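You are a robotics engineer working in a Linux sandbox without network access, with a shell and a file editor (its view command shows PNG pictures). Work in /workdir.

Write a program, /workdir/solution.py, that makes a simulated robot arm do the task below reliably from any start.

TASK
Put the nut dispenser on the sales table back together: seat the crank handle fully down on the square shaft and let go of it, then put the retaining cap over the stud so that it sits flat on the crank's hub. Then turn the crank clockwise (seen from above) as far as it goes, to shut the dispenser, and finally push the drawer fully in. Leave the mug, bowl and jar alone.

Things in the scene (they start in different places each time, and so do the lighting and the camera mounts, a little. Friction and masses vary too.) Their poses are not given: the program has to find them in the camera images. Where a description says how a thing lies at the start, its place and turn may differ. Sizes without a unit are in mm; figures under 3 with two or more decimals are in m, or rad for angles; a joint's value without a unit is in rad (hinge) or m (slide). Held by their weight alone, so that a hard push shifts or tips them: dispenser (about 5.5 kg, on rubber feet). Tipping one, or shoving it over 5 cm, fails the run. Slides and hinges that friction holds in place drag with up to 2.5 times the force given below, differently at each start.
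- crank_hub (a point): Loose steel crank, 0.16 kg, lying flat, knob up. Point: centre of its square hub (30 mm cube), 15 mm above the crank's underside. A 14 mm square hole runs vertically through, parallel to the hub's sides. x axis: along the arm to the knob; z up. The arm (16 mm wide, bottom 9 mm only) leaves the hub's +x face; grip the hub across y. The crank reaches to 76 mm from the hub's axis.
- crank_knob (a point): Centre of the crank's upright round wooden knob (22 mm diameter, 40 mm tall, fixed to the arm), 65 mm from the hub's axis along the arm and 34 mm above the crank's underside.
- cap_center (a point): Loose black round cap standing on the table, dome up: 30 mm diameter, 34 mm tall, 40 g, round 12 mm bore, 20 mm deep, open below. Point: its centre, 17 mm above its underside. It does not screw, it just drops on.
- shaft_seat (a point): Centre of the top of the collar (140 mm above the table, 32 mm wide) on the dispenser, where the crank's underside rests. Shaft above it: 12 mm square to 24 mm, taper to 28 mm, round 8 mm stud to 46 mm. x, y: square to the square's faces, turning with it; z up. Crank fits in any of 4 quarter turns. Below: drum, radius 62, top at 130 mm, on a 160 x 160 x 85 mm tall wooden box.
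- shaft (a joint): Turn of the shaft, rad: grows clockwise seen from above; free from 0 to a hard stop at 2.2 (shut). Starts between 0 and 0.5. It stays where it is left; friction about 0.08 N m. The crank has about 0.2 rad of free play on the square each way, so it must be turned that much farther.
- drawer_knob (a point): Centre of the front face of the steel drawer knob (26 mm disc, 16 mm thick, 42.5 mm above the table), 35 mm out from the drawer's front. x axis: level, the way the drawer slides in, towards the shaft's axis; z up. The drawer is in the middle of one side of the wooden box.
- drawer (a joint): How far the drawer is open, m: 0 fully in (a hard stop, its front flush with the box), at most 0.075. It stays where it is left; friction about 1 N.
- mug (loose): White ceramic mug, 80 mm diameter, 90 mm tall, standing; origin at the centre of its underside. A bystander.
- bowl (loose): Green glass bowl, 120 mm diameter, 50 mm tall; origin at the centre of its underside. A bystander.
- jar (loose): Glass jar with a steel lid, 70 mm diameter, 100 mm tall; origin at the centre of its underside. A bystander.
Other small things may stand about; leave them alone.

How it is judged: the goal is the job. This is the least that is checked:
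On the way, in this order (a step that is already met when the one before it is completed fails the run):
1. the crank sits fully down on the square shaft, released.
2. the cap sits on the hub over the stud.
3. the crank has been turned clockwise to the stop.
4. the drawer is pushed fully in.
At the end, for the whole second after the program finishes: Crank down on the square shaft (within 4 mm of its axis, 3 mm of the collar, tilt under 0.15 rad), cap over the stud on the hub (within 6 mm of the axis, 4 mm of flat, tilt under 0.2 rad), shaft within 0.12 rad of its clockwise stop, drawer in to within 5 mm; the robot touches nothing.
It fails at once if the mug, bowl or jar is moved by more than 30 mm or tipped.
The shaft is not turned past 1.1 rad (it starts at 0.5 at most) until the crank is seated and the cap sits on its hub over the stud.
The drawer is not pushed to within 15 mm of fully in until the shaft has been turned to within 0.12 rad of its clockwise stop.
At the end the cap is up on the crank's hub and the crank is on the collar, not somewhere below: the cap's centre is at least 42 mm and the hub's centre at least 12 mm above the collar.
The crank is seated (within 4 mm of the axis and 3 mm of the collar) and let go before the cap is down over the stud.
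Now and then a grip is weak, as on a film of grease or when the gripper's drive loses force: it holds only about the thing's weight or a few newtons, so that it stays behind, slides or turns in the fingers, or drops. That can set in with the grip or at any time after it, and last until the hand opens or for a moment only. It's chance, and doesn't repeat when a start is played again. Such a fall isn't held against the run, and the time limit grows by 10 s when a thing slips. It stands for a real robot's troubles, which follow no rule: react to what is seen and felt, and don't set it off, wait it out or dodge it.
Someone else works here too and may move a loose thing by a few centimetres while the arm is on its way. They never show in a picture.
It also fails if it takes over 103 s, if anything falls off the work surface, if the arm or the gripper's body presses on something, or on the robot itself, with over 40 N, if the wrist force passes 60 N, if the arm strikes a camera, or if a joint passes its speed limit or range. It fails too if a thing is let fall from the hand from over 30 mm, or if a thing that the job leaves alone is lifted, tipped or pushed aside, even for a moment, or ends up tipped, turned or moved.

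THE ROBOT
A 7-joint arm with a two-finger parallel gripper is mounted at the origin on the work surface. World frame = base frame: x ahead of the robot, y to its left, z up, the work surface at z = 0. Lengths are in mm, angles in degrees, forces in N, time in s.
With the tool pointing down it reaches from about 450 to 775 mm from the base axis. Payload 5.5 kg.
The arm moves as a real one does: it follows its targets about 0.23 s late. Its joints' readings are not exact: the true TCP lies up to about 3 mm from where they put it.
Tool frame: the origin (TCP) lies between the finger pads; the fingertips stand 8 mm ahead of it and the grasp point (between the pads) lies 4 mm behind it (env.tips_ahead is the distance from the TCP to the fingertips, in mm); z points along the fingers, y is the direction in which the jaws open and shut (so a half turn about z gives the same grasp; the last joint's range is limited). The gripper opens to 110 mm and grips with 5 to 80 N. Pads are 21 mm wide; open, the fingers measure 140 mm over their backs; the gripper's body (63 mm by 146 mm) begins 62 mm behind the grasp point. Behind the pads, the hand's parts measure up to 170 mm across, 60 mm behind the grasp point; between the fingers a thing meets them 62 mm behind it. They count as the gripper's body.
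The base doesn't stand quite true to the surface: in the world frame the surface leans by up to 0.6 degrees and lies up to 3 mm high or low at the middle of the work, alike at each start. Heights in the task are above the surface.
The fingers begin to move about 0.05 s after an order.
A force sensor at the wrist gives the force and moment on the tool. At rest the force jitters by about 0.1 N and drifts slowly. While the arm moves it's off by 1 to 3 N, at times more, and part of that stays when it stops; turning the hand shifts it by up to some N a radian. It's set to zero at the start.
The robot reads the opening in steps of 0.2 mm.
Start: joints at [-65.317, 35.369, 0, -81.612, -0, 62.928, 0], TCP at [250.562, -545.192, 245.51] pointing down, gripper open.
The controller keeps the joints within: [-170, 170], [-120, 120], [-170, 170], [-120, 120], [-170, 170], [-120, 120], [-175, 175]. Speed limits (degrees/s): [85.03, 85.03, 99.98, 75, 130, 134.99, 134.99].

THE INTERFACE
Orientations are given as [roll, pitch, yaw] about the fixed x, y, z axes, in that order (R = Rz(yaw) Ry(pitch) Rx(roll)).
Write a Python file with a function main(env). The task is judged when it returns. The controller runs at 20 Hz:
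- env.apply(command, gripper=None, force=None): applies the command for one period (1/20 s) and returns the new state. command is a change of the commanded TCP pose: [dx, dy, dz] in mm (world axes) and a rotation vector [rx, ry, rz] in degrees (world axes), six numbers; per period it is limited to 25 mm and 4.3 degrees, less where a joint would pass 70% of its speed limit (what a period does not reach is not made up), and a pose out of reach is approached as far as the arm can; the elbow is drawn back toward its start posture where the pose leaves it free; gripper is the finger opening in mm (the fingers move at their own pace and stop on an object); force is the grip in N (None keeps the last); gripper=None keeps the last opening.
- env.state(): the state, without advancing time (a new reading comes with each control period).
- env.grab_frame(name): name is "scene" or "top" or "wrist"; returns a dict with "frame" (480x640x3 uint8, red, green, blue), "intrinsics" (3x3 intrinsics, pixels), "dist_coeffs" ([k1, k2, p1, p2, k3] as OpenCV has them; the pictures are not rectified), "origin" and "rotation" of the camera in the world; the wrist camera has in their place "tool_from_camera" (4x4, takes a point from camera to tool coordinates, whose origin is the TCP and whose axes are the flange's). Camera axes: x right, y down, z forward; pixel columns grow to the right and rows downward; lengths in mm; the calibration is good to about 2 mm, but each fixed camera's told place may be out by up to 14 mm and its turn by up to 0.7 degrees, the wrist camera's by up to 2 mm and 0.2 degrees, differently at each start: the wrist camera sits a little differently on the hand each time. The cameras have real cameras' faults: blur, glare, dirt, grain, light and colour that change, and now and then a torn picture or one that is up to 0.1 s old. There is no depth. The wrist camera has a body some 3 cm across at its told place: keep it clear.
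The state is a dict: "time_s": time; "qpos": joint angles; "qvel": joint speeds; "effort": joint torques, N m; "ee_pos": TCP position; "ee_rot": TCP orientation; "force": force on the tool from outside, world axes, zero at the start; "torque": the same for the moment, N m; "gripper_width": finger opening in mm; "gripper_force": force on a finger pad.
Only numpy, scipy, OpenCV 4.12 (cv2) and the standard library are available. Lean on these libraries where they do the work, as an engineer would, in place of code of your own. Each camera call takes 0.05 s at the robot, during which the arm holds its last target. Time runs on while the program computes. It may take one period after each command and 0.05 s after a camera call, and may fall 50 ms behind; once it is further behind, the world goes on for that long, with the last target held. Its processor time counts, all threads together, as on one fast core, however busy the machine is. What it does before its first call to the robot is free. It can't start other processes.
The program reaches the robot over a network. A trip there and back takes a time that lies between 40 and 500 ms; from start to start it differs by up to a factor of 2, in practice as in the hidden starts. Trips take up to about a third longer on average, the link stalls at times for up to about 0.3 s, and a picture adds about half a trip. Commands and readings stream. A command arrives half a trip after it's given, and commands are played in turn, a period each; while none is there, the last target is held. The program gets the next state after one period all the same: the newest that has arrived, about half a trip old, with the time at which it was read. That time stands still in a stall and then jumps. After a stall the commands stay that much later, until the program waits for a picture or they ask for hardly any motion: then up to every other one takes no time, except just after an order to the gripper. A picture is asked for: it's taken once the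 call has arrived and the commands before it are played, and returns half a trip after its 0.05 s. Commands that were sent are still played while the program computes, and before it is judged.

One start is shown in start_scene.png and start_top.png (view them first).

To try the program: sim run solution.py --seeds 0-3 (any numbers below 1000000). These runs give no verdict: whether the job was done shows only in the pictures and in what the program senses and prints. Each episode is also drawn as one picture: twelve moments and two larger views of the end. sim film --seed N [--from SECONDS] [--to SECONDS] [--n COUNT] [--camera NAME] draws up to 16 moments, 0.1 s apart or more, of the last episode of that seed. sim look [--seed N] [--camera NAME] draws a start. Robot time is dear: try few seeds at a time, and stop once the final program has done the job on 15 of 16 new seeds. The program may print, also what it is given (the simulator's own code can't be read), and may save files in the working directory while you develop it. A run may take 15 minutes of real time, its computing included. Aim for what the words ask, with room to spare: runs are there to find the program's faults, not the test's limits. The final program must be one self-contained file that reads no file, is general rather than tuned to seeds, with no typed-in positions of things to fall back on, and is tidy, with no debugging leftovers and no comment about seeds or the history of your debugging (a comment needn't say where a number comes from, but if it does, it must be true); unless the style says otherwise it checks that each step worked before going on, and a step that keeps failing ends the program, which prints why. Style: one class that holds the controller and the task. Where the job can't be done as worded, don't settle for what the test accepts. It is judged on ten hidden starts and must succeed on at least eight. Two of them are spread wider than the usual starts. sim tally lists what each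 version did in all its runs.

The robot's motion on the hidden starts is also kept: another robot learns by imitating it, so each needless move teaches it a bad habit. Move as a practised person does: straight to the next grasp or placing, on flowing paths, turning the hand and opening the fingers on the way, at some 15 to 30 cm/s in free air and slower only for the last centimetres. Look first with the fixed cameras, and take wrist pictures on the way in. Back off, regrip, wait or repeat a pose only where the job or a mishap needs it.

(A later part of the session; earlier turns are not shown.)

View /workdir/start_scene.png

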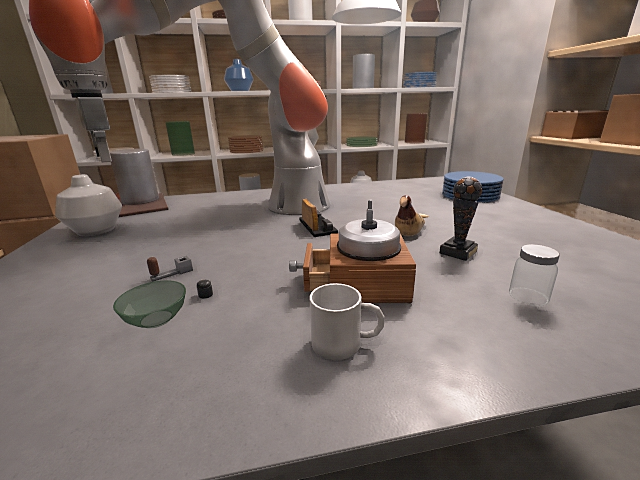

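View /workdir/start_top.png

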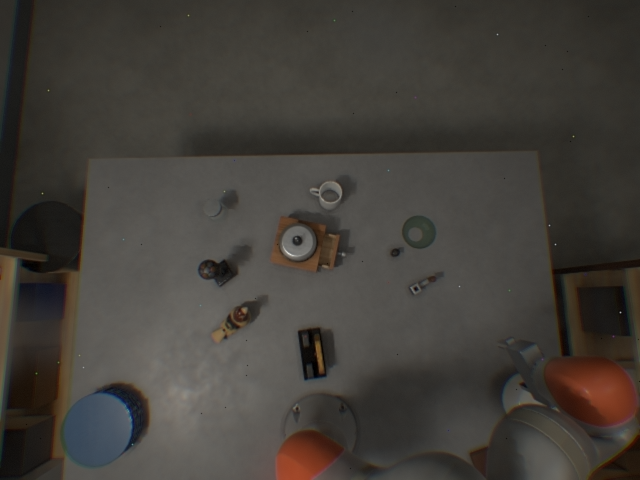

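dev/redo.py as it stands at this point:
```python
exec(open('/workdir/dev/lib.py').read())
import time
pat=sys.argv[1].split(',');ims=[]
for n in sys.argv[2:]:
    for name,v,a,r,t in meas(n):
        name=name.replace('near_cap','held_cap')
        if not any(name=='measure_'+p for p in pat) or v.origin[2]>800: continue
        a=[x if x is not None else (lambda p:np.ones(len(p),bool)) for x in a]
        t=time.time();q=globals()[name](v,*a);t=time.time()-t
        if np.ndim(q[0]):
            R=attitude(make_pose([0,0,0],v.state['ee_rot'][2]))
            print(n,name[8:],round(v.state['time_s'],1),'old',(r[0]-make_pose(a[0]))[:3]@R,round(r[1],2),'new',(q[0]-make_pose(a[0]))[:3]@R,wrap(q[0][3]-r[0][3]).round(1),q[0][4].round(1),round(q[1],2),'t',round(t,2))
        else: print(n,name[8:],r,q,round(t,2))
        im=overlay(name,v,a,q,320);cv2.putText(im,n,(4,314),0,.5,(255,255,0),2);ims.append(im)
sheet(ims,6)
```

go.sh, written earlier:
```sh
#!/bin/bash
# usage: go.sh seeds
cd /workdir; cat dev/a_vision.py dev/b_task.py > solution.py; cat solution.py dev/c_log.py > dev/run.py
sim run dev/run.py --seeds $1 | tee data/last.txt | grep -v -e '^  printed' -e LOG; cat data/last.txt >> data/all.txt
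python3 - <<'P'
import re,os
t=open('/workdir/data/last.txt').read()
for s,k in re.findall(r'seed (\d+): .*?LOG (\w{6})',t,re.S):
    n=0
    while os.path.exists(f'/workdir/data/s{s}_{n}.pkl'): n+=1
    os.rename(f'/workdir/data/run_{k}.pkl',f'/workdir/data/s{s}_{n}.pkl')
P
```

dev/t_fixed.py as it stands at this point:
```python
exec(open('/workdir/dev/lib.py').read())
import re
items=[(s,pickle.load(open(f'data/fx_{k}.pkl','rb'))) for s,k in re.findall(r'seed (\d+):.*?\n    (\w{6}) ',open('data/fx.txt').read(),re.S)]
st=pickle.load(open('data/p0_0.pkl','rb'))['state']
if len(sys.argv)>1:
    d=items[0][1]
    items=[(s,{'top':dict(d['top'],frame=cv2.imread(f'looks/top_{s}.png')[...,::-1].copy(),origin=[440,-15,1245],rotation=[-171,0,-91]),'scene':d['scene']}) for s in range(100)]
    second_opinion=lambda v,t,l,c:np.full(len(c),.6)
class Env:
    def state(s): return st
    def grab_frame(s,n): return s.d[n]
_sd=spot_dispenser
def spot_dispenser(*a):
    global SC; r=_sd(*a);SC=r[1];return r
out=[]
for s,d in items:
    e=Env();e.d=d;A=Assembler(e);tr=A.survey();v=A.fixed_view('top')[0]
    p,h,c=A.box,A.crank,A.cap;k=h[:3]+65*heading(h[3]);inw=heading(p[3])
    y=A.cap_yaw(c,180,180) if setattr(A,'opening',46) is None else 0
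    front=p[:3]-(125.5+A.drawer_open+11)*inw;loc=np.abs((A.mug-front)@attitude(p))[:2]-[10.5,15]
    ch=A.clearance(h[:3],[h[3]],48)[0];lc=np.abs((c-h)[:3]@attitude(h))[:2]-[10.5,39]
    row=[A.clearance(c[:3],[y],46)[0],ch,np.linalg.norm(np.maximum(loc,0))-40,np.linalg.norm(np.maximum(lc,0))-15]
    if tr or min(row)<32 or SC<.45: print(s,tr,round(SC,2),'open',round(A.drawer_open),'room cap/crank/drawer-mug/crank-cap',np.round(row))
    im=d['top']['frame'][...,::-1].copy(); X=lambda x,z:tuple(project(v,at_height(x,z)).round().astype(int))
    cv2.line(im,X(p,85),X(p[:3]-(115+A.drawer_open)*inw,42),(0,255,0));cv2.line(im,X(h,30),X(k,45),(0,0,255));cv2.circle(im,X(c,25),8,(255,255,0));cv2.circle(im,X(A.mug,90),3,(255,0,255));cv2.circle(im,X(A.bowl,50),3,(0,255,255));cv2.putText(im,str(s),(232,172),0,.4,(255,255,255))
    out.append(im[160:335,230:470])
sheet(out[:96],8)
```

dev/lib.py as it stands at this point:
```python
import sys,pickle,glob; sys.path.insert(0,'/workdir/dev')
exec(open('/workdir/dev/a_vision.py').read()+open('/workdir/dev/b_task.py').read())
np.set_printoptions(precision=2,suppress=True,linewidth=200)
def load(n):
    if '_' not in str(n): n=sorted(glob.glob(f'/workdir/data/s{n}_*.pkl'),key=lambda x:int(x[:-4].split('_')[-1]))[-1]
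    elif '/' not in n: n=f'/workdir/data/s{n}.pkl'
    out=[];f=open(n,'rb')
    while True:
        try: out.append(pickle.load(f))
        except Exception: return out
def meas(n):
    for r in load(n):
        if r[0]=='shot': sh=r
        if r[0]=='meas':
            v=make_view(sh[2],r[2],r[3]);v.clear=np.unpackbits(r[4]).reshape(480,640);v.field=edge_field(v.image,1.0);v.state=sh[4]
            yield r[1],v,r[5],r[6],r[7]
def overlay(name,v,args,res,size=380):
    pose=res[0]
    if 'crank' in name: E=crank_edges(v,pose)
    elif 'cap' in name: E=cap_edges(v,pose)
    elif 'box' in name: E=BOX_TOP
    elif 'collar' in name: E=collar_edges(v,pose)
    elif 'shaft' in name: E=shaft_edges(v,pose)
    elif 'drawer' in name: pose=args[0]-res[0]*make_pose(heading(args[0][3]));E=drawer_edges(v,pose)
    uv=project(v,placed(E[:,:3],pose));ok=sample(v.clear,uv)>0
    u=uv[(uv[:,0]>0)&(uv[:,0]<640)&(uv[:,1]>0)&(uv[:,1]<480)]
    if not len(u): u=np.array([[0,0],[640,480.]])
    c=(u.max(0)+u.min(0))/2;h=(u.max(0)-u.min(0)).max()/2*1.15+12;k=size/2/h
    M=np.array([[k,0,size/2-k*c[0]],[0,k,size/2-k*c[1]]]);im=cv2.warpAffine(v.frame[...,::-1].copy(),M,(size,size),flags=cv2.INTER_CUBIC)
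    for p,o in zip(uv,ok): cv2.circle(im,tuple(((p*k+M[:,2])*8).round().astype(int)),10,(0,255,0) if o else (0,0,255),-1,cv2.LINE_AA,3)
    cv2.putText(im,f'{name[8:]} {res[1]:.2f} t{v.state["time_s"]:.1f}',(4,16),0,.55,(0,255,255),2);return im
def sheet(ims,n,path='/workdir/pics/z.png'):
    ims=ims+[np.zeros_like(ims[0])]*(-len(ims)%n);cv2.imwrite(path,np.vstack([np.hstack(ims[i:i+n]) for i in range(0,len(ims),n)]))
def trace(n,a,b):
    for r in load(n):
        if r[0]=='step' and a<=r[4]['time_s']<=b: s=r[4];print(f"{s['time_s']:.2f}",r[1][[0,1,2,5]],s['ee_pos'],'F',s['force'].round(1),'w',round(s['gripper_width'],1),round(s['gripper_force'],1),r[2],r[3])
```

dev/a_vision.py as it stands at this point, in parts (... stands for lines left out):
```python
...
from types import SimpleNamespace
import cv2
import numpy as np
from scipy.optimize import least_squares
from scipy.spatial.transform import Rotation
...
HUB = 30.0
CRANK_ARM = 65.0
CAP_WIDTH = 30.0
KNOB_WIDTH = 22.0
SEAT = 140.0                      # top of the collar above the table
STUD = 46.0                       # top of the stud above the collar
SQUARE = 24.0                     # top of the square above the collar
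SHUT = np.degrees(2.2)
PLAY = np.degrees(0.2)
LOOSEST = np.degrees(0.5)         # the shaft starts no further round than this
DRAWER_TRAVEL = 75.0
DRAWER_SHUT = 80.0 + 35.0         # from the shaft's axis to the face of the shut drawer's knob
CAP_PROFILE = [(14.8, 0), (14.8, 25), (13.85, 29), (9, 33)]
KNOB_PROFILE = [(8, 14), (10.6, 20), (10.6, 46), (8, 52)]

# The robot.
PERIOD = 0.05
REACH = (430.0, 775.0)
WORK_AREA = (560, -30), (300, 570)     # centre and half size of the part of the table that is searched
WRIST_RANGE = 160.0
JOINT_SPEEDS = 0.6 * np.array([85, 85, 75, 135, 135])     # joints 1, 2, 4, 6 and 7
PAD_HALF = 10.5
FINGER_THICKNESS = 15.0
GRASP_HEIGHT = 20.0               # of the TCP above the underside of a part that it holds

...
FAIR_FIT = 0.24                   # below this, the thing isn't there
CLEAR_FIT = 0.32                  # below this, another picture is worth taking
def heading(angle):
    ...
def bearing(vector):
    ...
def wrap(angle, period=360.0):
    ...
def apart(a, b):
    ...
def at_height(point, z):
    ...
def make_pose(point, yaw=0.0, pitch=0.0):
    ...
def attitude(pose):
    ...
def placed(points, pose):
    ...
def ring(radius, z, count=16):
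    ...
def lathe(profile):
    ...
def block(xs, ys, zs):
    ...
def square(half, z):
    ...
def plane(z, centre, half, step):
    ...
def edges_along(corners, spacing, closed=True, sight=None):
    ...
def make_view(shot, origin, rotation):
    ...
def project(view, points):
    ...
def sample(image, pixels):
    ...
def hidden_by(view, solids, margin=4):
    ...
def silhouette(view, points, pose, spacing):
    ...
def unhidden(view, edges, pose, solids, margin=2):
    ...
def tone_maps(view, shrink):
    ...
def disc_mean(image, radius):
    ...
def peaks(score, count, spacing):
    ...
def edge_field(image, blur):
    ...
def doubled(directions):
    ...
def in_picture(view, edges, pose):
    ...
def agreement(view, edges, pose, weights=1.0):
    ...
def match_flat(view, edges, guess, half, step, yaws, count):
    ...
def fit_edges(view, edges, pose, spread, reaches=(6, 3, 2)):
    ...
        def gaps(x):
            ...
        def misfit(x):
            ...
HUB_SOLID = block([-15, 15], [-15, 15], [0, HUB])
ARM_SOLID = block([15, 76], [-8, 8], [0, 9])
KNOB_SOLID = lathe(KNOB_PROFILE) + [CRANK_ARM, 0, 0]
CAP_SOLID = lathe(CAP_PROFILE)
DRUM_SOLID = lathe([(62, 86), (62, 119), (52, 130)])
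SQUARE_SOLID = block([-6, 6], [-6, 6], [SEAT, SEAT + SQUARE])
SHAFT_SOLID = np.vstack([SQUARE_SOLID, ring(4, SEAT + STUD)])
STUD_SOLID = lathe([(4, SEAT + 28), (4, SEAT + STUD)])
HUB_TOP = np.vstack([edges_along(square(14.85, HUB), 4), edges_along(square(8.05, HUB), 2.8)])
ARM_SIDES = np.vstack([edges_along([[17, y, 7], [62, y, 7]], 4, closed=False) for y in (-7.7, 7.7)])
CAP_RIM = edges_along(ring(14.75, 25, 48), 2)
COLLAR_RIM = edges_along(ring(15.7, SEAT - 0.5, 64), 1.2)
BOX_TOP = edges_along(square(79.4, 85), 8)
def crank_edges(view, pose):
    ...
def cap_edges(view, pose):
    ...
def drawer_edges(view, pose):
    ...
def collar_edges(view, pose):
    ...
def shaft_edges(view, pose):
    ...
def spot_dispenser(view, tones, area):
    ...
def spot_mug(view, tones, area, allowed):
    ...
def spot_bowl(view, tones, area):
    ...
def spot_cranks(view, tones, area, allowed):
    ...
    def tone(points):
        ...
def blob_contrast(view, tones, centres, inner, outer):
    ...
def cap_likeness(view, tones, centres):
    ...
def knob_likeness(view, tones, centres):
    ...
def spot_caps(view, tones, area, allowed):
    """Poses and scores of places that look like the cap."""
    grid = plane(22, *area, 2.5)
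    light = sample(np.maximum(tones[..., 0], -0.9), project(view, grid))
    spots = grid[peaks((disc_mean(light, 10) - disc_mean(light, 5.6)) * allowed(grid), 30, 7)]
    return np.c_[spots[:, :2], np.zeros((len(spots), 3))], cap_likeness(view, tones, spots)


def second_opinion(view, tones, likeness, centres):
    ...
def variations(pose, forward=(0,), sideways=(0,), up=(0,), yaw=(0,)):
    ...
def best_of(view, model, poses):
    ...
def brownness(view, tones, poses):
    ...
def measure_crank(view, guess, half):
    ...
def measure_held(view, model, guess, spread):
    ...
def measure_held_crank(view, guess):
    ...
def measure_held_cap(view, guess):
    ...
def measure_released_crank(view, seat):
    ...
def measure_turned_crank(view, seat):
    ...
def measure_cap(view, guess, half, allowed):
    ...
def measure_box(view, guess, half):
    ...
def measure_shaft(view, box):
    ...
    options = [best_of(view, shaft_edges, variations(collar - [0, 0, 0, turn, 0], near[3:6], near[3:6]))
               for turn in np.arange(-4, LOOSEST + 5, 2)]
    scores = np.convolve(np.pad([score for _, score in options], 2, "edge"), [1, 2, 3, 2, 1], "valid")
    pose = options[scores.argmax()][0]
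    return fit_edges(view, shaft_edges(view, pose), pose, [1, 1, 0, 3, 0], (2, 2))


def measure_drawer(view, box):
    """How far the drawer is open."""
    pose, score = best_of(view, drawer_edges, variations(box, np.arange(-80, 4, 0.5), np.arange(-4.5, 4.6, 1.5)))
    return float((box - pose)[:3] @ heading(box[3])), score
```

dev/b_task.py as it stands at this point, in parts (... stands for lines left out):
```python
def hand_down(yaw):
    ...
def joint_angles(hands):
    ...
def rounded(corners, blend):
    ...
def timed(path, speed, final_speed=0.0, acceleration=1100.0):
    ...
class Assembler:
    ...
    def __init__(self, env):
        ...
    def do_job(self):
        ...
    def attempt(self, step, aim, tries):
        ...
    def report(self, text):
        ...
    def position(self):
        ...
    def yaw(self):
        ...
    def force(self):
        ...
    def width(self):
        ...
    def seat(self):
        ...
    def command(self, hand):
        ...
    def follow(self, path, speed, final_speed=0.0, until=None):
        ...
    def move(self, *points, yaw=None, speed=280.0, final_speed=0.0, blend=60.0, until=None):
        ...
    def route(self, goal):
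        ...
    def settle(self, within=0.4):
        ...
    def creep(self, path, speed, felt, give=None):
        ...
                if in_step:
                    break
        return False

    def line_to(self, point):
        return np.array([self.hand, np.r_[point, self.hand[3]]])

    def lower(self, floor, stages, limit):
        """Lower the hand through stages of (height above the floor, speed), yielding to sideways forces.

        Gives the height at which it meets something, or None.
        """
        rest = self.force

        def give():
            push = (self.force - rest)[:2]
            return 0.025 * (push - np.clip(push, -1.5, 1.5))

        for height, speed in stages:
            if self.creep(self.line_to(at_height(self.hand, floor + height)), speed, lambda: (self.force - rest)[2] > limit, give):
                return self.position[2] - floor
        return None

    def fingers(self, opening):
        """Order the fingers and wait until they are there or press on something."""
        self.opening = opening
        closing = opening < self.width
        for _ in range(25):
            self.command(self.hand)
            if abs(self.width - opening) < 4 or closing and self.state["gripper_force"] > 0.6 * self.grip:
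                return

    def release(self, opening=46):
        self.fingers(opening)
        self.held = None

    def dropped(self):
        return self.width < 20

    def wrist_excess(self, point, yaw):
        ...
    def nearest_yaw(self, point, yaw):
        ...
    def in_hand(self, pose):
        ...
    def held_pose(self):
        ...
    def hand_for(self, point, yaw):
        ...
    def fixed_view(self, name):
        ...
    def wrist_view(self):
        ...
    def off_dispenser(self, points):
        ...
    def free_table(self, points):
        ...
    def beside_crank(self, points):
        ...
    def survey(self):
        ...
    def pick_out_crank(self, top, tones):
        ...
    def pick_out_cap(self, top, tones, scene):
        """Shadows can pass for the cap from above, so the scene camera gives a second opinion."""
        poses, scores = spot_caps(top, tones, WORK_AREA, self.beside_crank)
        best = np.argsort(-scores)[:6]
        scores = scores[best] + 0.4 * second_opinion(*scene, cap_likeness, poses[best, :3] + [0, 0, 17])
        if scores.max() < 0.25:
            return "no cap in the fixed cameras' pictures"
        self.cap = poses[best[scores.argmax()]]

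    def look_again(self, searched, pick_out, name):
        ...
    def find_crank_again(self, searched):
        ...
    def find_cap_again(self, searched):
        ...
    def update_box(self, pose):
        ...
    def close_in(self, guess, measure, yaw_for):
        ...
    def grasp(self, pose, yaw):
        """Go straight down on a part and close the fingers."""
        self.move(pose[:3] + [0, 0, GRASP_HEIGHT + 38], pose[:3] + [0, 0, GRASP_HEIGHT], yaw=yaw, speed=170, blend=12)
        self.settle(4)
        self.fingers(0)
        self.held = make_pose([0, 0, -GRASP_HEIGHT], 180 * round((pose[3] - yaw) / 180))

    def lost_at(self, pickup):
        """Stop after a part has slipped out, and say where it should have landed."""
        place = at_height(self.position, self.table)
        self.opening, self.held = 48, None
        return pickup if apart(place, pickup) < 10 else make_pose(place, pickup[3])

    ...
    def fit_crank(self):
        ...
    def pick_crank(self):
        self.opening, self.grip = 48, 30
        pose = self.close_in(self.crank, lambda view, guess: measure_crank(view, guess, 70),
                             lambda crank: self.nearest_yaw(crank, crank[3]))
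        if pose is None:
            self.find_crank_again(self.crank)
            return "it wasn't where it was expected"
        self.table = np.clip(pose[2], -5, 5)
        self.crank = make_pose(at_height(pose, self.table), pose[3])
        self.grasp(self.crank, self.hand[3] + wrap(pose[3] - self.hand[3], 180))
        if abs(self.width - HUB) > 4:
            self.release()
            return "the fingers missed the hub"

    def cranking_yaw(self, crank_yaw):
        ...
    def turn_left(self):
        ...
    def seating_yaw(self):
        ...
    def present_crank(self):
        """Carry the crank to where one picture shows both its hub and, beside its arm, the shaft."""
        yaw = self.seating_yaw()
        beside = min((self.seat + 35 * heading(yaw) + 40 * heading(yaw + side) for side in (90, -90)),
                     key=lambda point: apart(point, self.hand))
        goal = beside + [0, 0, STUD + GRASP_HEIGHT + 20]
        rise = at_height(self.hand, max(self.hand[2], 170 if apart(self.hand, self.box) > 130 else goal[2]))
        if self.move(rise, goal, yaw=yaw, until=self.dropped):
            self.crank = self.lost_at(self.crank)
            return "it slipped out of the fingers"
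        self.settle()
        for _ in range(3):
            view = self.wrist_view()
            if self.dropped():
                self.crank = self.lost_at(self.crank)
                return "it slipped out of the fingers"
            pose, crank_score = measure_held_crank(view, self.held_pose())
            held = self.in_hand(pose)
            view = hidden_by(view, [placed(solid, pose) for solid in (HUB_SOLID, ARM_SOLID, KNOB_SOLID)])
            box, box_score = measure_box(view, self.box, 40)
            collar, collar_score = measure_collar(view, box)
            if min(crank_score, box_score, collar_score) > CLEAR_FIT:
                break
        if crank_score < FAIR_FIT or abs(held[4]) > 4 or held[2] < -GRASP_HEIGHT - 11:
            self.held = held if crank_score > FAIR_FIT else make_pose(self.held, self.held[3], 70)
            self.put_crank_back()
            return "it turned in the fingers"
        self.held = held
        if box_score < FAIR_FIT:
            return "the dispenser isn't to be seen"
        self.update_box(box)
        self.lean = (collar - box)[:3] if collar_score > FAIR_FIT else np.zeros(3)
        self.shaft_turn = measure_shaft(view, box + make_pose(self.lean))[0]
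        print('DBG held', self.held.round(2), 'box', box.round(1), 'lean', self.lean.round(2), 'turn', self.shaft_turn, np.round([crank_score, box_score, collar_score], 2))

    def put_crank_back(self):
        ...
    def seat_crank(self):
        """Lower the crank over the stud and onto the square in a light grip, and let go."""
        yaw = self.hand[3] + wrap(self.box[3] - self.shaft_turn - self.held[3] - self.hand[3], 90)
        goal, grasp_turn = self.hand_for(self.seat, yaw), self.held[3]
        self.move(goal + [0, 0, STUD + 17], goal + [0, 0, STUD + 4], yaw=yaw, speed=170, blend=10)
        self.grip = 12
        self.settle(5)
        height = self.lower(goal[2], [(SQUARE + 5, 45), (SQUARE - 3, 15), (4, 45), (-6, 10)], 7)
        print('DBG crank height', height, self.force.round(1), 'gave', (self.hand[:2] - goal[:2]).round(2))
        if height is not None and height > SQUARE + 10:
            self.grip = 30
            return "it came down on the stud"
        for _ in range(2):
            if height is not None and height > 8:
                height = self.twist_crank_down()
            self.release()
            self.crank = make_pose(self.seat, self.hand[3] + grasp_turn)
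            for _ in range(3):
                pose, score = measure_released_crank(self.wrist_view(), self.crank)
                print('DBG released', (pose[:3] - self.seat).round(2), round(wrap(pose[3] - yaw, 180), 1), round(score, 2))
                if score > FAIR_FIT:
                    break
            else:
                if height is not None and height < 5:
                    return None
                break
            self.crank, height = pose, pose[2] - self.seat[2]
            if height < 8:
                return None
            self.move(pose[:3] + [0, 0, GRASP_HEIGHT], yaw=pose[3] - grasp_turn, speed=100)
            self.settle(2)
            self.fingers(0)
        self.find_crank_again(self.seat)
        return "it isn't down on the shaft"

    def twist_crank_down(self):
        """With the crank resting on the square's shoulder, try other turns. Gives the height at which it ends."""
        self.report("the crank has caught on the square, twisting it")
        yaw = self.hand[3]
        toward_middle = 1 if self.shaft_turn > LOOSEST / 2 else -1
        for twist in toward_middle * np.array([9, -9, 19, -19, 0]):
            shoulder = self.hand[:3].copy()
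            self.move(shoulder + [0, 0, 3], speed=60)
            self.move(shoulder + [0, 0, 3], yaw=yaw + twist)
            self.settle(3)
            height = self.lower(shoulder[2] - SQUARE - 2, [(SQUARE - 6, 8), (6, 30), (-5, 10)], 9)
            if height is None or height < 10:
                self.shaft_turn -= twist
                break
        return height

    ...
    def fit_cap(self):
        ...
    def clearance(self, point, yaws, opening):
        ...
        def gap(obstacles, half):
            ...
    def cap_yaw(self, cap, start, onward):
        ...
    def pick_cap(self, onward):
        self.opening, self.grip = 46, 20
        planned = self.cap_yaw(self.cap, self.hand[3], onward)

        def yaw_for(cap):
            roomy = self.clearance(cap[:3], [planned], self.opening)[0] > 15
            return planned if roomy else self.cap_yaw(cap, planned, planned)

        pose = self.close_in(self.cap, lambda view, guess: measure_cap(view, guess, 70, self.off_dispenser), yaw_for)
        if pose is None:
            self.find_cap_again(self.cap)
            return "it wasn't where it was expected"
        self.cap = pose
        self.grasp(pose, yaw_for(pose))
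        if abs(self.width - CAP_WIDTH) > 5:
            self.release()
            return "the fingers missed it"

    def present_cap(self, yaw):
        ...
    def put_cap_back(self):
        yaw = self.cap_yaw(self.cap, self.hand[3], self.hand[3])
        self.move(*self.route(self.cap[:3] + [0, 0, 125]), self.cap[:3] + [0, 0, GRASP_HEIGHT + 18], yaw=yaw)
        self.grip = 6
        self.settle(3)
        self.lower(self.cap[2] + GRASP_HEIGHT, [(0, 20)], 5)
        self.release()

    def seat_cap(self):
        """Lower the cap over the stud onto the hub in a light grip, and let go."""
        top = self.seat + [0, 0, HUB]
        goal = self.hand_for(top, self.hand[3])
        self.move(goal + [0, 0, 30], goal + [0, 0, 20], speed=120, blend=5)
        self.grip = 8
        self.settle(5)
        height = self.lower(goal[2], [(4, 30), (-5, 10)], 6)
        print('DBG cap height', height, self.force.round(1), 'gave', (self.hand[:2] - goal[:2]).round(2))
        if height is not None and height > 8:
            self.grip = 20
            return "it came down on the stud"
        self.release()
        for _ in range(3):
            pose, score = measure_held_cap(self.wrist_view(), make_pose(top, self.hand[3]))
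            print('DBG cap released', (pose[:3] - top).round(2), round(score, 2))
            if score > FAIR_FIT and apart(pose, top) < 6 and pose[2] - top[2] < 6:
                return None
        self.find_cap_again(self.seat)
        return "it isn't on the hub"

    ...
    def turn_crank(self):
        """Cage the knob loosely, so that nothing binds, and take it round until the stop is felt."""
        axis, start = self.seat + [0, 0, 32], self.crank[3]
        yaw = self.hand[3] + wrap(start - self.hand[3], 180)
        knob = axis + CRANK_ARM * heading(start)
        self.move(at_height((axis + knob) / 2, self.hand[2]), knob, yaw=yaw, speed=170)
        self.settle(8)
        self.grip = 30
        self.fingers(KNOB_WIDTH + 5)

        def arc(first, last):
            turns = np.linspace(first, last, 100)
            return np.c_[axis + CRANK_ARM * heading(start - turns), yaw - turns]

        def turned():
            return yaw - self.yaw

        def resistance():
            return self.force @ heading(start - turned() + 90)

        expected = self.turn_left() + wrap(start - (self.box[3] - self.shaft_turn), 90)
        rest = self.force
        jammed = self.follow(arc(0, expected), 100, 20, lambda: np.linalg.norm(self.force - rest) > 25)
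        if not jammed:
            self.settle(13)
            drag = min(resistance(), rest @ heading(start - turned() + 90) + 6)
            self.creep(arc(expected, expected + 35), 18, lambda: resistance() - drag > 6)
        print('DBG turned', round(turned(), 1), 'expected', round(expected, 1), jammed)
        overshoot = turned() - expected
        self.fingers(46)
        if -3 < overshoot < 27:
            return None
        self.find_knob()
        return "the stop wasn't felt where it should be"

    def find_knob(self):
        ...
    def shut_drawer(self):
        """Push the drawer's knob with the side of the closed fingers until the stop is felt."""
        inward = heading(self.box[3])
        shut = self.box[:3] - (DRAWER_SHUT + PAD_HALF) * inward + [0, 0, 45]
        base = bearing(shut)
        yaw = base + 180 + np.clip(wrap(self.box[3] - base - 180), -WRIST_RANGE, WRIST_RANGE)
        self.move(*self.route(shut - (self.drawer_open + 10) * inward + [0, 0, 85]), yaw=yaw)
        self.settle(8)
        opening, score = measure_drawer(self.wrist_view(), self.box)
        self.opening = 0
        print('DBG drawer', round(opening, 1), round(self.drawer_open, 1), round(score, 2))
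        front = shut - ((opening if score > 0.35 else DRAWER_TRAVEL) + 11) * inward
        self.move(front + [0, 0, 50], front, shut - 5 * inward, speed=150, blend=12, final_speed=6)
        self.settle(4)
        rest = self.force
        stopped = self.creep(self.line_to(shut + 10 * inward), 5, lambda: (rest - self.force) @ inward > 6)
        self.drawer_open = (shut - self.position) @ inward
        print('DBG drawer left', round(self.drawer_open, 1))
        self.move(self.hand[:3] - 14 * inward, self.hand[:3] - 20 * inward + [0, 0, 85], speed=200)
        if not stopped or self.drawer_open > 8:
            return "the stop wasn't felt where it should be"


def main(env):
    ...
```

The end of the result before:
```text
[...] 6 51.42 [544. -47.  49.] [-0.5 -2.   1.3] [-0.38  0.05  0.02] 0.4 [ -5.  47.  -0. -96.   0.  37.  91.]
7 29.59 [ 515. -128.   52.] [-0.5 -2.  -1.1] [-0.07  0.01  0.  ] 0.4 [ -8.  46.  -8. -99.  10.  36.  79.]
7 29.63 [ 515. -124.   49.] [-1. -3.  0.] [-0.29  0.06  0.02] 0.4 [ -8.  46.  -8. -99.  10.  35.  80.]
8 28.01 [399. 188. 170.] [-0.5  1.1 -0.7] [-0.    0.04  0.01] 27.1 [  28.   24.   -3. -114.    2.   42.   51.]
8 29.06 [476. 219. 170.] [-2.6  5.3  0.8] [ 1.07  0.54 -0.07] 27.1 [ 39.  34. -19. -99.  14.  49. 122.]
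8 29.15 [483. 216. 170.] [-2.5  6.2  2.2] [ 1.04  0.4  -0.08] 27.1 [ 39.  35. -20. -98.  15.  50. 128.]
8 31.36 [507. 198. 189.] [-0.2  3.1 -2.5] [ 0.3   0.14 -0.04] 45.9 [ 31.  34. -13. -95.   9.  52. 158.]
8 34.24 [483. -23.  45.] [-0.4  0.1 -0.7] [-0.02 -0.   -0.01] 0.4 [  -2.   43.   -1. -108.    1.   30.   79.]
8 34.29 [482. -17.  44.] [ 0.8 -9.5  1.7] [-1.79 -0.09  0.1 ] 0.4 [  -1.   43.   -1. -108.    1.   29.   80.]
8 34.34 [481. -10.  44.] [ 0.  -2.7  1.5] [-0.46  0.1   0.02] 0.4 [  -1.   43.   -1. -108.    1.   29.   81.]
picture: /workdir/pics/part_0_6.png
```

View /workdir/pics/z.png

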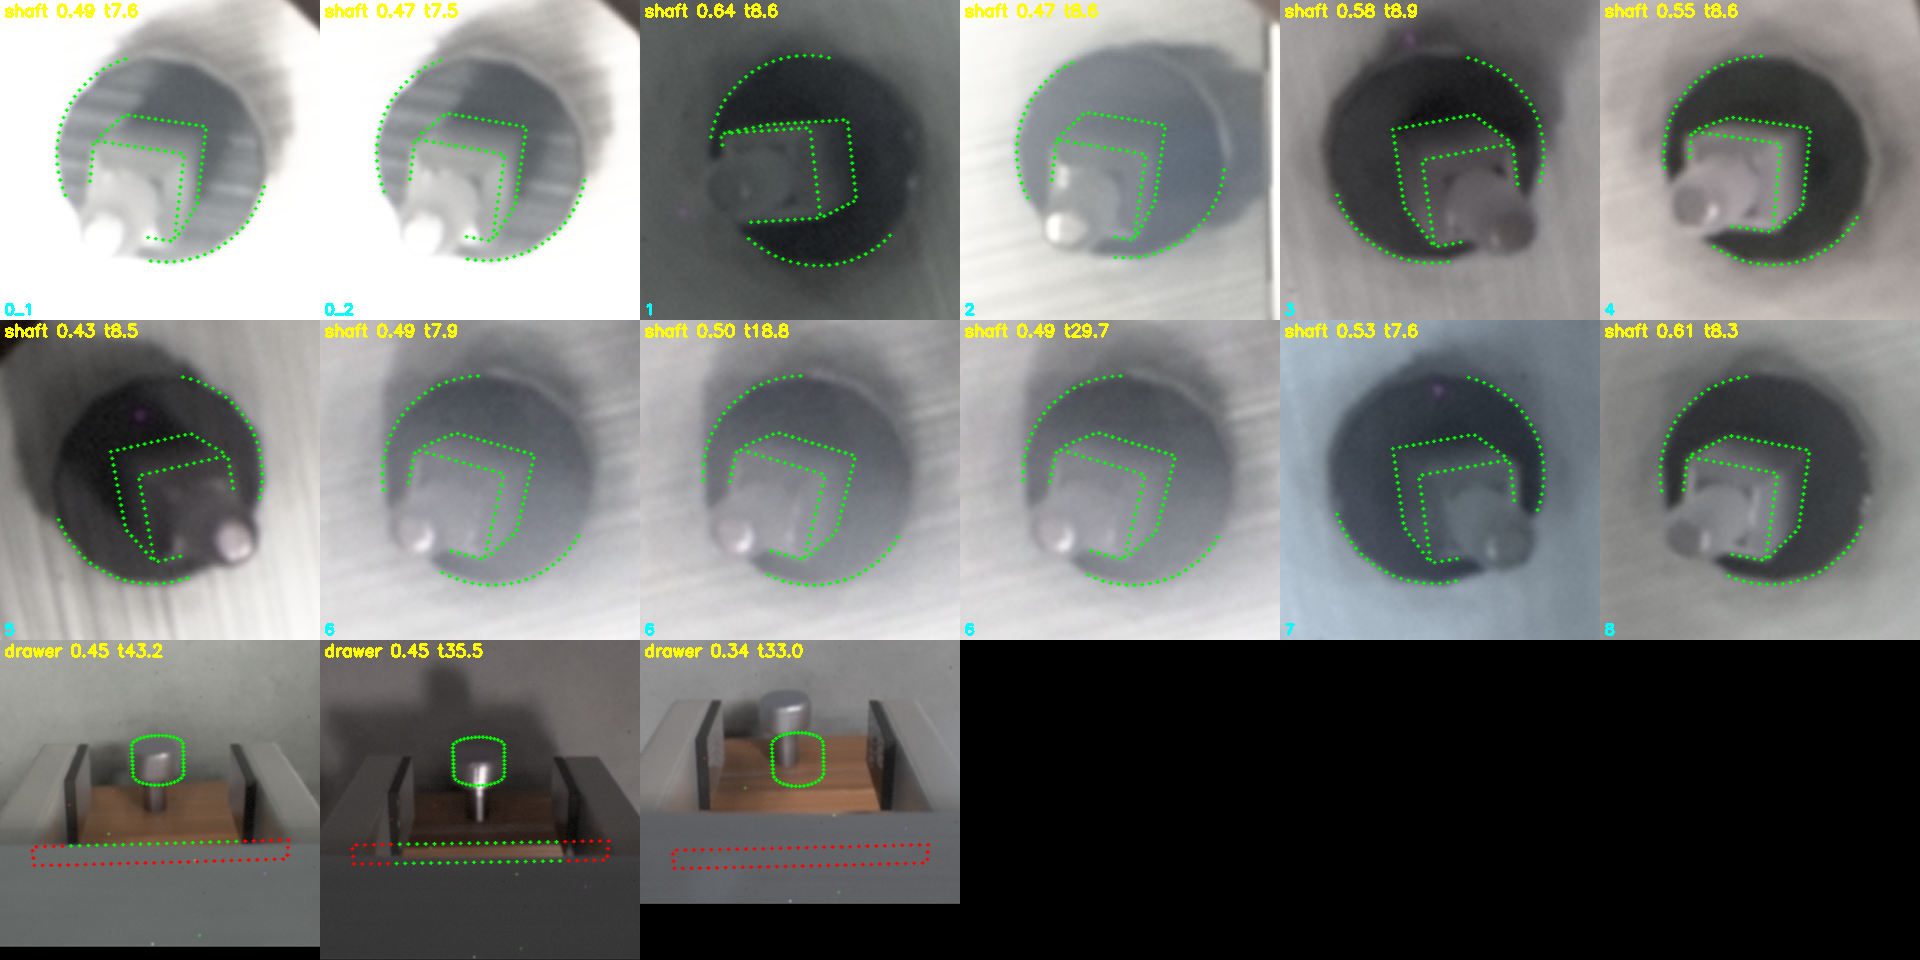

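```bash
cd /workdir; cat > dev/t7.py <<'E'
exec(open('/workdir/dev/t_fixed.py').read().split('out=[]')[0].replace('if len(sys.argv)>1:','if 0:'))
d=items[0][1];nreal=len(items)
items+=[(s,{'top':dict(d['top'],frame=cv2.imread(f'looks/top_{s}.png')[...,::-1].copy(),origin=[440,-15,1245],rotation=[-171,0,-91]),'scene':d['scene']}) for s in range(100)]
so=second_opinion;F=[]
for k,(s,d) in enumerate(items):
    second_opinion=so if k<nreal else (lambda v,t,l,c:np.full(len(c),.6))
    e=Env();e.d=d;A=Assembler(e);A.survey();v,T=A.fixed_view('top');v.field=edge_field(v.image,.8)
    P,S=spot_caps(v,T,WORK_AREA,A.beside_crank);truth=A.cap
    if str(s) in('79','39'):
        px=np.array({'79':(230+122,160+64),'39':(230+118,160+96)}[str(s)]);truth=P[np.linalg.norm(project(v,P[:,:3]+[0,0,25])-px,axis=1).argmin()];print(s,project(v,truth[:3]+[0,0,25]),px)
    c=P[:,:3]+[0,0,22];body,ar=blob_contrast(v,T,c,10,28);_,far=blob_contrast(v,T,c,10,45);_,nr=blob_contrast(v,T,c,10,21)
    rim=edges_along(ring(15,22,48),4);ag=np.array([agreement(v,rim,variations(p,(-2,0,2),(-2,0,2))).max() for p in P])
    f=np.c_[S,ag,-np.maximum(body[:,0],-.9),np.minimum(nr[:,3,0],0),np.minimum(ar[:,4,0],0),-abs(far[:,6,0]),-abs(far[:,:,1]).mean(1)]
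    F.append((s,f,apart(P,truth).argmin(),apart(P,truth)<15))
pickle.dump(F,open('data/capF.pkl','wb'))
from scipy.optimize import minimize
from scipy.special import logsumexp
def rep(w):
    m=np.array([(f@w)[near].max()-(f@w)[~near].max() for s,f,i,near in F]);o=np.argsort(m)[:7];print(np.round(w,2),[(F[j][0],round(m[j],2)) for j in o],'min true',min((f@w)[i] for s,f,i,n in F).round(2),'median best false',np.median([(f@w)[~n].max() for s,f,i,n in F]).round(2))
for w in ([1,0,0,0,0,0,0],[1,.5,0,0,0,0,0],[1,1,0,0,0,0,0],[1,1,0,0,0,1,0]): rep(np.array(w,float))
r=minimize(lambda w:sum(logsumexp(f@w)-logsumexp((f@w)[n]) for s,f,i,n in F)+.02*w@w,np.ones(7));rep(r.x/abs(r.x).max())
E
OMP_NUM_THREADS=1 python3 dev/t7.py
```

```text
39 [346.68 256.63] [348 256]
79 [353.04 225.61] [352 224]
39 [346.15 256.82] [348 256]
79 [352.97 225.44] [352 224]
[1. 0. 0. 0. 0. 0. 0.] [(79, np.float64(-0.23)), ('79', np.float64(-0.14)), (39, np.float64(-0.05)), ('39', np.float64(-0.05)), ('76', np.float64(0.01)), ('58', np.float64(0.07)), (88, np.float64(0.07))] min true 0.19 median best false 0.31
[1.  0.5 0.  0.  0.  0.  0. ] [(79, np.float64(-0.28)), ('79', np.float64(-0.21)), (88, np.float64(-0.07)), ('39', np.float64(0.01)), (39, np.float64(0.01)), (73, np.float64(0.18)), (76, np.float64(0.19))] min true 0.46 median best false 0.52
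[1. 1. 0. 0. 0. 0. 0.] [(79, np.float64(-0.38)), ('79', np.float64(-0.32)), (88, np.float64(-0.2)), ('39', np.float64(0.02)), (39, np.float64(0.03)), (73, np.float64(0.15)), (28, np.float64(0.22))] min true 0.66 median best false 0.77
[1. 1. 0. 0. 0. 1. 0.] [(79, np.float64(-0.38)), ('79', np.float64(-0.31)), (88, np.float64(-0.23)), ('39', np.float64(0.0)), (39, np.float64(0.01)), (73, np.float64(0.17)), (28, np.float64(0.2))] min true 0.64 median best false 0.74
[ 0.95  1.    0.7  -0.36  0.21  0.12  0.76] [(88, np.float64(-0.09)), ('39', np.float64(-0.04)), (39, np.float64(-0.04)), (79, np.float64(-0.0)), ('79', np.float64(0.1)), ('22', np.float64(0.13)), (11, np.float64(0.3))] min true 0.93 median best false 1.12
```

```bash
cd /workdir; python3 - <<'E'
s=open('/workdir/dev/a_vision.py').read()
def rep(a,b):
    global s
    assert a in s,a
    s=s.replace(a,b)
rep("(560, -30), (300, 570)","(590, -30), (330, 570)")
rep("""    return np.c_[spots[:, :2], np.zeros((len(spots), 3))], cap_likeness(view, tones, spots)""",
"""    poses = np.c_[spots[:, :2], np.zeros((len(spots), 3))]
    rim = edges_along(ring(15, 22, 48), 4)
    roundness = np.max([agreement(view, rim, poses + shift) for shift in variations(np.zeros(5), (-2, 0, 2), (-2, 0, 2))], 0)
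    body, farther = blob_contrast(view, tones, spots, 10, 45)
    darkness = np.minimum(-body[:, 0], 0.9)
    return poses, cap_likeness(view, tones, spots) + 0.8 * roundness + 0.7 * darkness - np.abs(farther[..., 1]).mean(1)""")
a=s.index('def measure_drawer')
s=s[:a]+'''def measure_drawer(view, box):
    """How far the drawer is open: its edges must fit, and the wood must end at its front."""
    poses = variations(box, np.arange(-78, 3), np.arange(-9, 9.1, 1.5))
    edge_height = 10 if apart(view.origin, box) > 160 and view.origin[2] < 500 else 76
    redness = cv2.transform(cv2.log(view.image + 6), np.array([[1, -.5, -.5]]))

    def wood(depths):
        pixels = project(view, placed(block(depths, [-30, -24, -18, 18, 24, 30], [edge_height]), poses))
        seen = sample(view.clear, pixels) > 0
        return (sample(redness, pixels) * seen).sum(1) / np.maximum(seen.sum(1), 1)

    ends = np.clip(wood([-77, -74]) - wood([-85, -92, -100]), -0.3, 0.3)
    scores = agreement(view, drawer_edges(view, poses[len(poses) // 2]), poses) + 2 * ends
    return float((box - poses[scores.argmax()])[:3] @ heading(box[3])), scores.max()
'''
open('/workdir/dev/a_vision.py','w').write(s)
s=open('/workdir/dev/b_task.py').read()
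rep("if scores.max() < 0.25:","if scores.max() < 0.7:")
rep("0.4 * second_opinion","0.6 * second_opinion")
rep("""            collar, collar_score = measure_collar(view, box)
""","""            shaft, shaft_score = measure_shaft(view, box)
""")
rep("""        self.lean = (collar - box)[:3] if collar_score > FAIR_FIT else np.zeros(3)
        self.shaft_turn = measure_shaft(view, box + make_pose(self.lean))[0]
""","""        self.table += np.clip(held[2] + GRASP_HEIGHT, -3, 3)
        if shaft_score > FAIR_FIT:
            self.lean, self.shaft_turn = (shaft - box)[:3], np.clip(box[3] - shaft[3], 0, LOOSEST)
""")
s=s.replace("collar_score","shaft_score")
a=s.index('    def lower');b=s.index('    def fingers')
s=s[:a]+'''    def lower(self, floor, stages, limit):
        """Lower the hand through stages of (height above the floor, speed), yielding to sideways forces.

        Gives the height at which it meets lasting resistance, or None. A brief touch is a taper guiding the part.
        """
        rest, pressing = self.force, 0

        def give():
            push = (self.force - rest)[:2]
            return 0.025 * (push - np.clip(push, -1.5, 1.5))

        def felt():
            nonlocal pressing
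            pressing = pressing + (not self.stale) if (self.force - rest)[2] > limit else 0
            return pressing >= (3 if self.position[2] - floor > 5 else 1)

        for height, speed in stages:
            if self.creep(self.line_to(at_height(self.hand, floor + height)), speed, felt, give):
                return self.position[2] - floor
        return None

'''+s[b:]
rep("[(SQUARE + 5, 45), (SQUARE - 3, 15), (4, 45), (-6, 10)]","[(SQUARE + 3, 45), (SQUARE - 7, 20), (3, 40), (-9, 10)]")
rep("[(4, 30), (-5, 10)], 6)","[(3, 30), (-9, 10)], 6)")
rep("(6, 30), (-5, 10)], 9)","(6, 30), (-7, 10)], 9)")
rep("self.opening, self.grip = 48, 30","self.opening, self.grip = 44, 40")
rep("self.opening, self.grip = 46, 20","self.opening, self.grip = 44, 20")
rep("self.opening, self.held = 48, None","self.opening, self.held = 44, None")
s=s.replace("            self.grip = 30\n            return \"it came","            self.grip = 40\n            return \"it came")
rep("def release(self, opening=46):\n        self.fingers(opening)","def release(self):\n        self.fingers(44)")
rep("        self.settle(4)\n        self.fingers(0)","        self.settle(3)\n        self.fingers(0)")
rep("shut - (self.drawer_open + 10) * inward + [0, 0, 85]","shut - (self.drawer_open - 12) * inward + [0, 0, 90]")
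rep("""        front = shut - ((opening if score > 0.35 else DRAWER_TRAVEL) + 11) * inward
        self.move(front + [0, 0, 50], front, shut - 5 * inward, speed=150, blend=12, final_speed=6)""","""        opening = max(opening, self.drawer_open) if score > 0.5 else DRAWER_TRAVEL
        front = shut - (opening + 10) * inward
        self.move(front + [0, 0, 50], front, shut - 5 * inward, speed=120, blend=12, final_speed=6)""")
open('/workdir/dev/b_task.py','w').write(s)
E
export OMP_NUM_THREADS=1; python3 dev/redo.py drawer 0 1 2 3 4 5 6 7 8; python3 dev/t_fixed.py all | awk '$2!="None" || $5<36 || $5>70'; python3 dev/t_fixed.py | awk '$2!="None" || $5<36 || $5>70'; dev/go.sh 75,59,66,6,79,90
```

```text
0 drawer (63.00000000000001, 0.712758902082074) (60.999999999999986, np.float64(1.2199302723888987)) 0.05
1 drawer (51.500000000000014, 0.5483264286115928) (50.000000000000014, np.float64(0.8713494389113496)) 0.05
2 drawer (59.499999999999986, 0.5585125436623024) (58.000000000000014, np.float64(0.8216864083075883)) 0.04
3 drawer (52.00000000000002, 0.6229064432036924) (52.00000000000002, np.float64(0.9867924920454645)) 0.05
4 drawer (48.49999999999999, 0.4540815809524307) (48.000000000000014, np.float64(1.019407259269419)) 0.05
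5 drawer (53.5, 0.44623873944332704) (46.999999999999986, np.float64(0.9180008837521239)) 0.05
6 drawer (57.99999999999999, 0.6068172569921655) (54.0, np.float64(0.9838512491614986)) 0.06
7 drawer (62.0, 0.6638985553686216) (61.0, np.float64(0.8679270034319821)) 0.04
8 drawer (23.999999999999993, 0.3394762420260812) (47.999999999999986, np.float64(0.9435671352587552)) 0.06
seed 75: stopped at 5.92 s: the force at the wrist passed 60 N (5.92 s, 0.39 s of it while the program computed)
  peaks (forces smoothed over 0.04 s; joint_speed as a share of its limit): {'wrist_N': 60.07, 'joint_speed': 0.39}; upsets: ['crank was moved 33 mm at 1.7 s']
seed 59: ran (37.24 s, 0.57 s of it while the program computed)
  peaks (forces smoothed over 0.04 s; joint_speed as a share of its limit): {'wrist_N': 21.87, 'joint_speed': 0.55}; upsets: ['crank was moved 15 mm at 2.3 s']
    DBG held [-5.0000e-01 -4.0000e-02 -2.1160e+01  1.7982e+02 -2.0000e-02] box [685.9  90.   -3.4  85.9   0. ] lean [-0.73  0.07  0.  ] turn 13.221335817752674 [0.64 0.73 0.51]
    DBG crank height 1.6310613209908524 [-3.2 -2.5 14.4] gave [-0.07 -0.61]
    DBG released [ 0.26 -0.92  1.03] -0.2 0.49
    DBG cap held [ 7.500e-01  8.000e-02 -2.089e+01 -1.800e+02  0.000e+00] box [-0.61 -0.56 -0.3  -0.27  0.  ] [0.51 0.83]
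    DBG cap height 1.1301813398282263 [-3.5 -1.3 13.1] gave [ 0.06 -0.08]
    DBG cap released [-0.04 -0.54 -0.17] 0.66
    DBG turned 139.6 expected 124.5 False
    DBG drawer 43.0 43.0 1.34
    DBG drawer left 1.7
     35.6 s  done
seed 66: ran (38.23 s, 0.82 s of it while the program computed)
  peaks (forces smoothed over 0.04 s; joint_speed as a share of its limit): {'wrist_N': 24.64, 'joint_speed': 0.57}; upsets: ['crank was moved 17 mm at 1.9 s']
    DBG held [  0.17  -1.2  -21.67   0.06  -0.22] box [597.2  85.8  -2.6  93.4   0. ] lean [-1.06  0.42  0.  ] turn 16.624060889674766 [0.57 0.66 0.5 ]
    DBG crank height -0.12123485008908119 [-4.7 -2.1 17.6] gave [-0.04 -0.11]
    DBG released [-0.05 -0.33 -0.18] 0.3 0.47
    DBG cap held [-4.00e-02 -1.13e+00 -2.00e+01 -1.80e+02  0.00e+00] box [-2.55 -0.14 -0.07  0.27  0.  ] [0.32 0.75]
    DBG cap height -1.0587939529116284 [-3.  -2.4 15.4] gave [-0.04 -0.75]
    DBG cap released [ 0.1  -1.17 -0.49] 0.71
    DBG turned 137.5 expected 120.8 False
    DBG drawer 63.0 59.0 0.6
    DBG drawer left 2.4
     36.7 s  done
seed 6: ran (33.31 s, 0.56 s of it while the program computed)
  peaks (forces smoothed over 0.04 s; joint_speed as a share of its limit): {'wrist_N': 19.95, 'joint_speed': 0.54}
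    DBG held [ 5.4000e-01  1.2100e+00 -2.2300e+01  1.8013e+02 -8.0000e-02] box [557.8 128.2  -0.7  85.6   0. ] lean [-0.92  0.08  0.  ] turn 28.64788975654116 [0.59 0.7  0.52]
    DBG crank height 3.9874650453431855 [-2.4  0.7 11.6] gave [ 0.06 -0.01]
    DBG released [ 0.34 -0.37  0.16] 0.6 0.46
    DBG cap held [  -0.38    1.45  -20.55 -180.      0.  ] box [-0.43  0.56  0.65  0.06  0.  ] [0.57 0.68]
    DBG cap height -1.4850146042896881 [-2.3 -0.5 12.9] gave [0.05 0.01]
    DBG cap released [ 0.57  0.14 -0.79] 0.63
    DBG turned 122.5 expected 109.3 False
    DBG drawer 57.0 56.0 0.96
    DBG drawer left 1.2
     31.8 s  done
seed 79: stopped at 19.44 s: the program stopped with an error, or used up its computing time (19.44 s, 0.47 s of it while the program computed)
  peaks (forces smoothed over 0.04 s; joint_speed as a share of its limit): {'wrist_N': 26.31, 'joint_speed': 0.46}; upsets: ['crank was moved 28 mm at 1.9 s']
    Traceback (most recent call last):
      File "/workdir/dev/run.py", line 1267, in main
        _main(Proxy())
        ~~~~~^^^^^^^^^
      File "/workdir/dev/run.py", line 1236, in main
        assembler.do_job()
        ~~~~~~~~~~~~~~~~^^
      File "/workdir/dev/run.py", line 623, in do_job
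        self.attempt(self.fit_cap, "put the cap on", 5)
        ~~~~~~~~~~~~^^^^^^^^^^^^^^^^^^^^^^^^^^^^^^^^^^^
      File "/workdir/dev/run.py", line 631, in attempt
        trouble = step()
      File "/workdir/dev/run.py", line 1062, in fit_cap
        trouble = self.pick_cap(yaw) if self.held is None else None
                  ~~~~~~~~~~~~~^^^^^
      File "/workdir/dev/run.py", line 1097, in pick_cap
        self.find_cap_again(self.cap)
        ~~~~~~~~~~~~~~~~~~~^^^^^^^^^^
      File "/workdir/dev/run.py", line 869, in find_cap_again
        self.look_again(searched, lambda: self.pick_out_cap(*self.fixed_view("top"), self.fixed_view("scene")), "cap")
        ~~~~~~~~~~~~~~~^^^^^^^^^^^^^^^^^^^^^^^^^^^^^^^^^^^^^^^^^^^^^^^^^^^^^^^^^^^^^^^^^^^^^^^^^^^^^^^^^^^^^^^^^^^^^^^
      File "/workdir/dev/run.py", line 863, in look_again
        self.attempt(pick_out, f"find the {name} again", 3)
        ~~~~~~~~~~~~^^^^^^^^^^^^^^^^^^^^^^^^^^^^^^^^^^^^^^^
      File "/workdir/dev/run.py", line 631, in attempt
        trouble = step()
      File "/workdir/dev/run.py", line 869, in <lambda>
        self.look_again(searched, lambda: self.pick_out_cap(*self.fixed_view("top"), self.fixed_view("scene")), "cap")
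                                          ~~~~~~~~~~~~~~~~~^^^^^^^^^^^^^^^^^^^^^^^^^^^^^^^^^^^^^^^^^^^^^^^^^^^
      File "/workdir/dev/run.py", line 852, in pick_out_cap
        poses, scores = spot_caps(top, tones, WORK_AREA, self.beside_crank)
                        ~~~~~~~~~^^^^^^^^^^^^^^^^^^^^^^^^^^^^^^^^^^^^^^^^^^
      File "/workdir/dev/run.py", line 411, in spot_caps
        roundness = np.max([agreement(view, rim, poses + shift) for shift in variations(np.zeros(5), (-2, 0, 2), (-2, 0, 2))], 0)
                            ~~~~~~~~~^^^^^^^^^^^^^^^^^^^^^^^^^^
      File "/workdir/dev/run.py", line 221, in agreement
        votes = (sample(view.field, pixels) * doubled(along)).sum(-1) * weights
                        ^^^^^^^^^^
    AttributeError: 'types.SimpleNamespace' object has no attribute 'field'
    DBG held [ -0.87  -0.23 -19.99  -0.04   0.08] box [528.8 130.4  -4.8  74.9   0. ] lean [-0.48  0.62  0.  ] turn 0.5307233508634539 [0.62 0.66 0.51]
    DBG crank height 1.3383396384118385 [-5.4 -3.2 22.7] gave [ 0.01 -0.41]
    DBG released [-0.6  -0.58  1.05] -0.8 0.6
seed 90: ran (36.98 s, 0.68 s of it while the program computed)
  peaks (forces smoothed over 0.04 s; joint_speed as a share of its limit): {'wrist_N': 21.5, 'joint_speed': 0.56}; upsets: ['crank was moved 30 mm at 2.2 s']
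    DBG held [ 7.20e-01  5.90e-01 -2.27e+01  2.00e-02  1.60e-01] box [646.9 137.2  -2.9  87.1   0. ] lean [-1.3   0.68  0.  ] turn 20.04259387035043 [0.6  0.87 0.62]
    DBG crank height -0.7144711728187758 [-2.5 -0.4 15.4] gave [-0.04 -0.04]
    DBG released [ 0.18 -0.25  0.26] 0.2 0.57
    DBG cap held [   0.46    0.67  -20.27 -180.      0.  ] box [ 0.48 -1.69 -0.07 -0.04  0.  ] [0.47 0.82]
    DBG cap height -1.2195622027793718 [-1.2 -4.7  8.8] gave [ 0.01 -0.71]
    DBG cap released [-0.42 -1.78  0.09] 0.65
    DBG turned 133.6 expected 117.7 False
    DBG drawer 42.0 42.0 1.0
    DBG drawer left 1.3
     35.5 s  done
seed 6 drawn, picture: /workdir/pics/film_48_6.png
seed 59 drawn, picture: /workdir/pics/film_48_59.png
seed 66 drawn, picture: /workdir/pics/film_48_66.png
seed 75 drawn, picture: /workdir/pics/film_48_75.png
seed 79 drawn, picture: /workdir/pics/film_48_79.png
seed 90 drawn, picture: /workdir/pics/film_48_90.png
6 run
```

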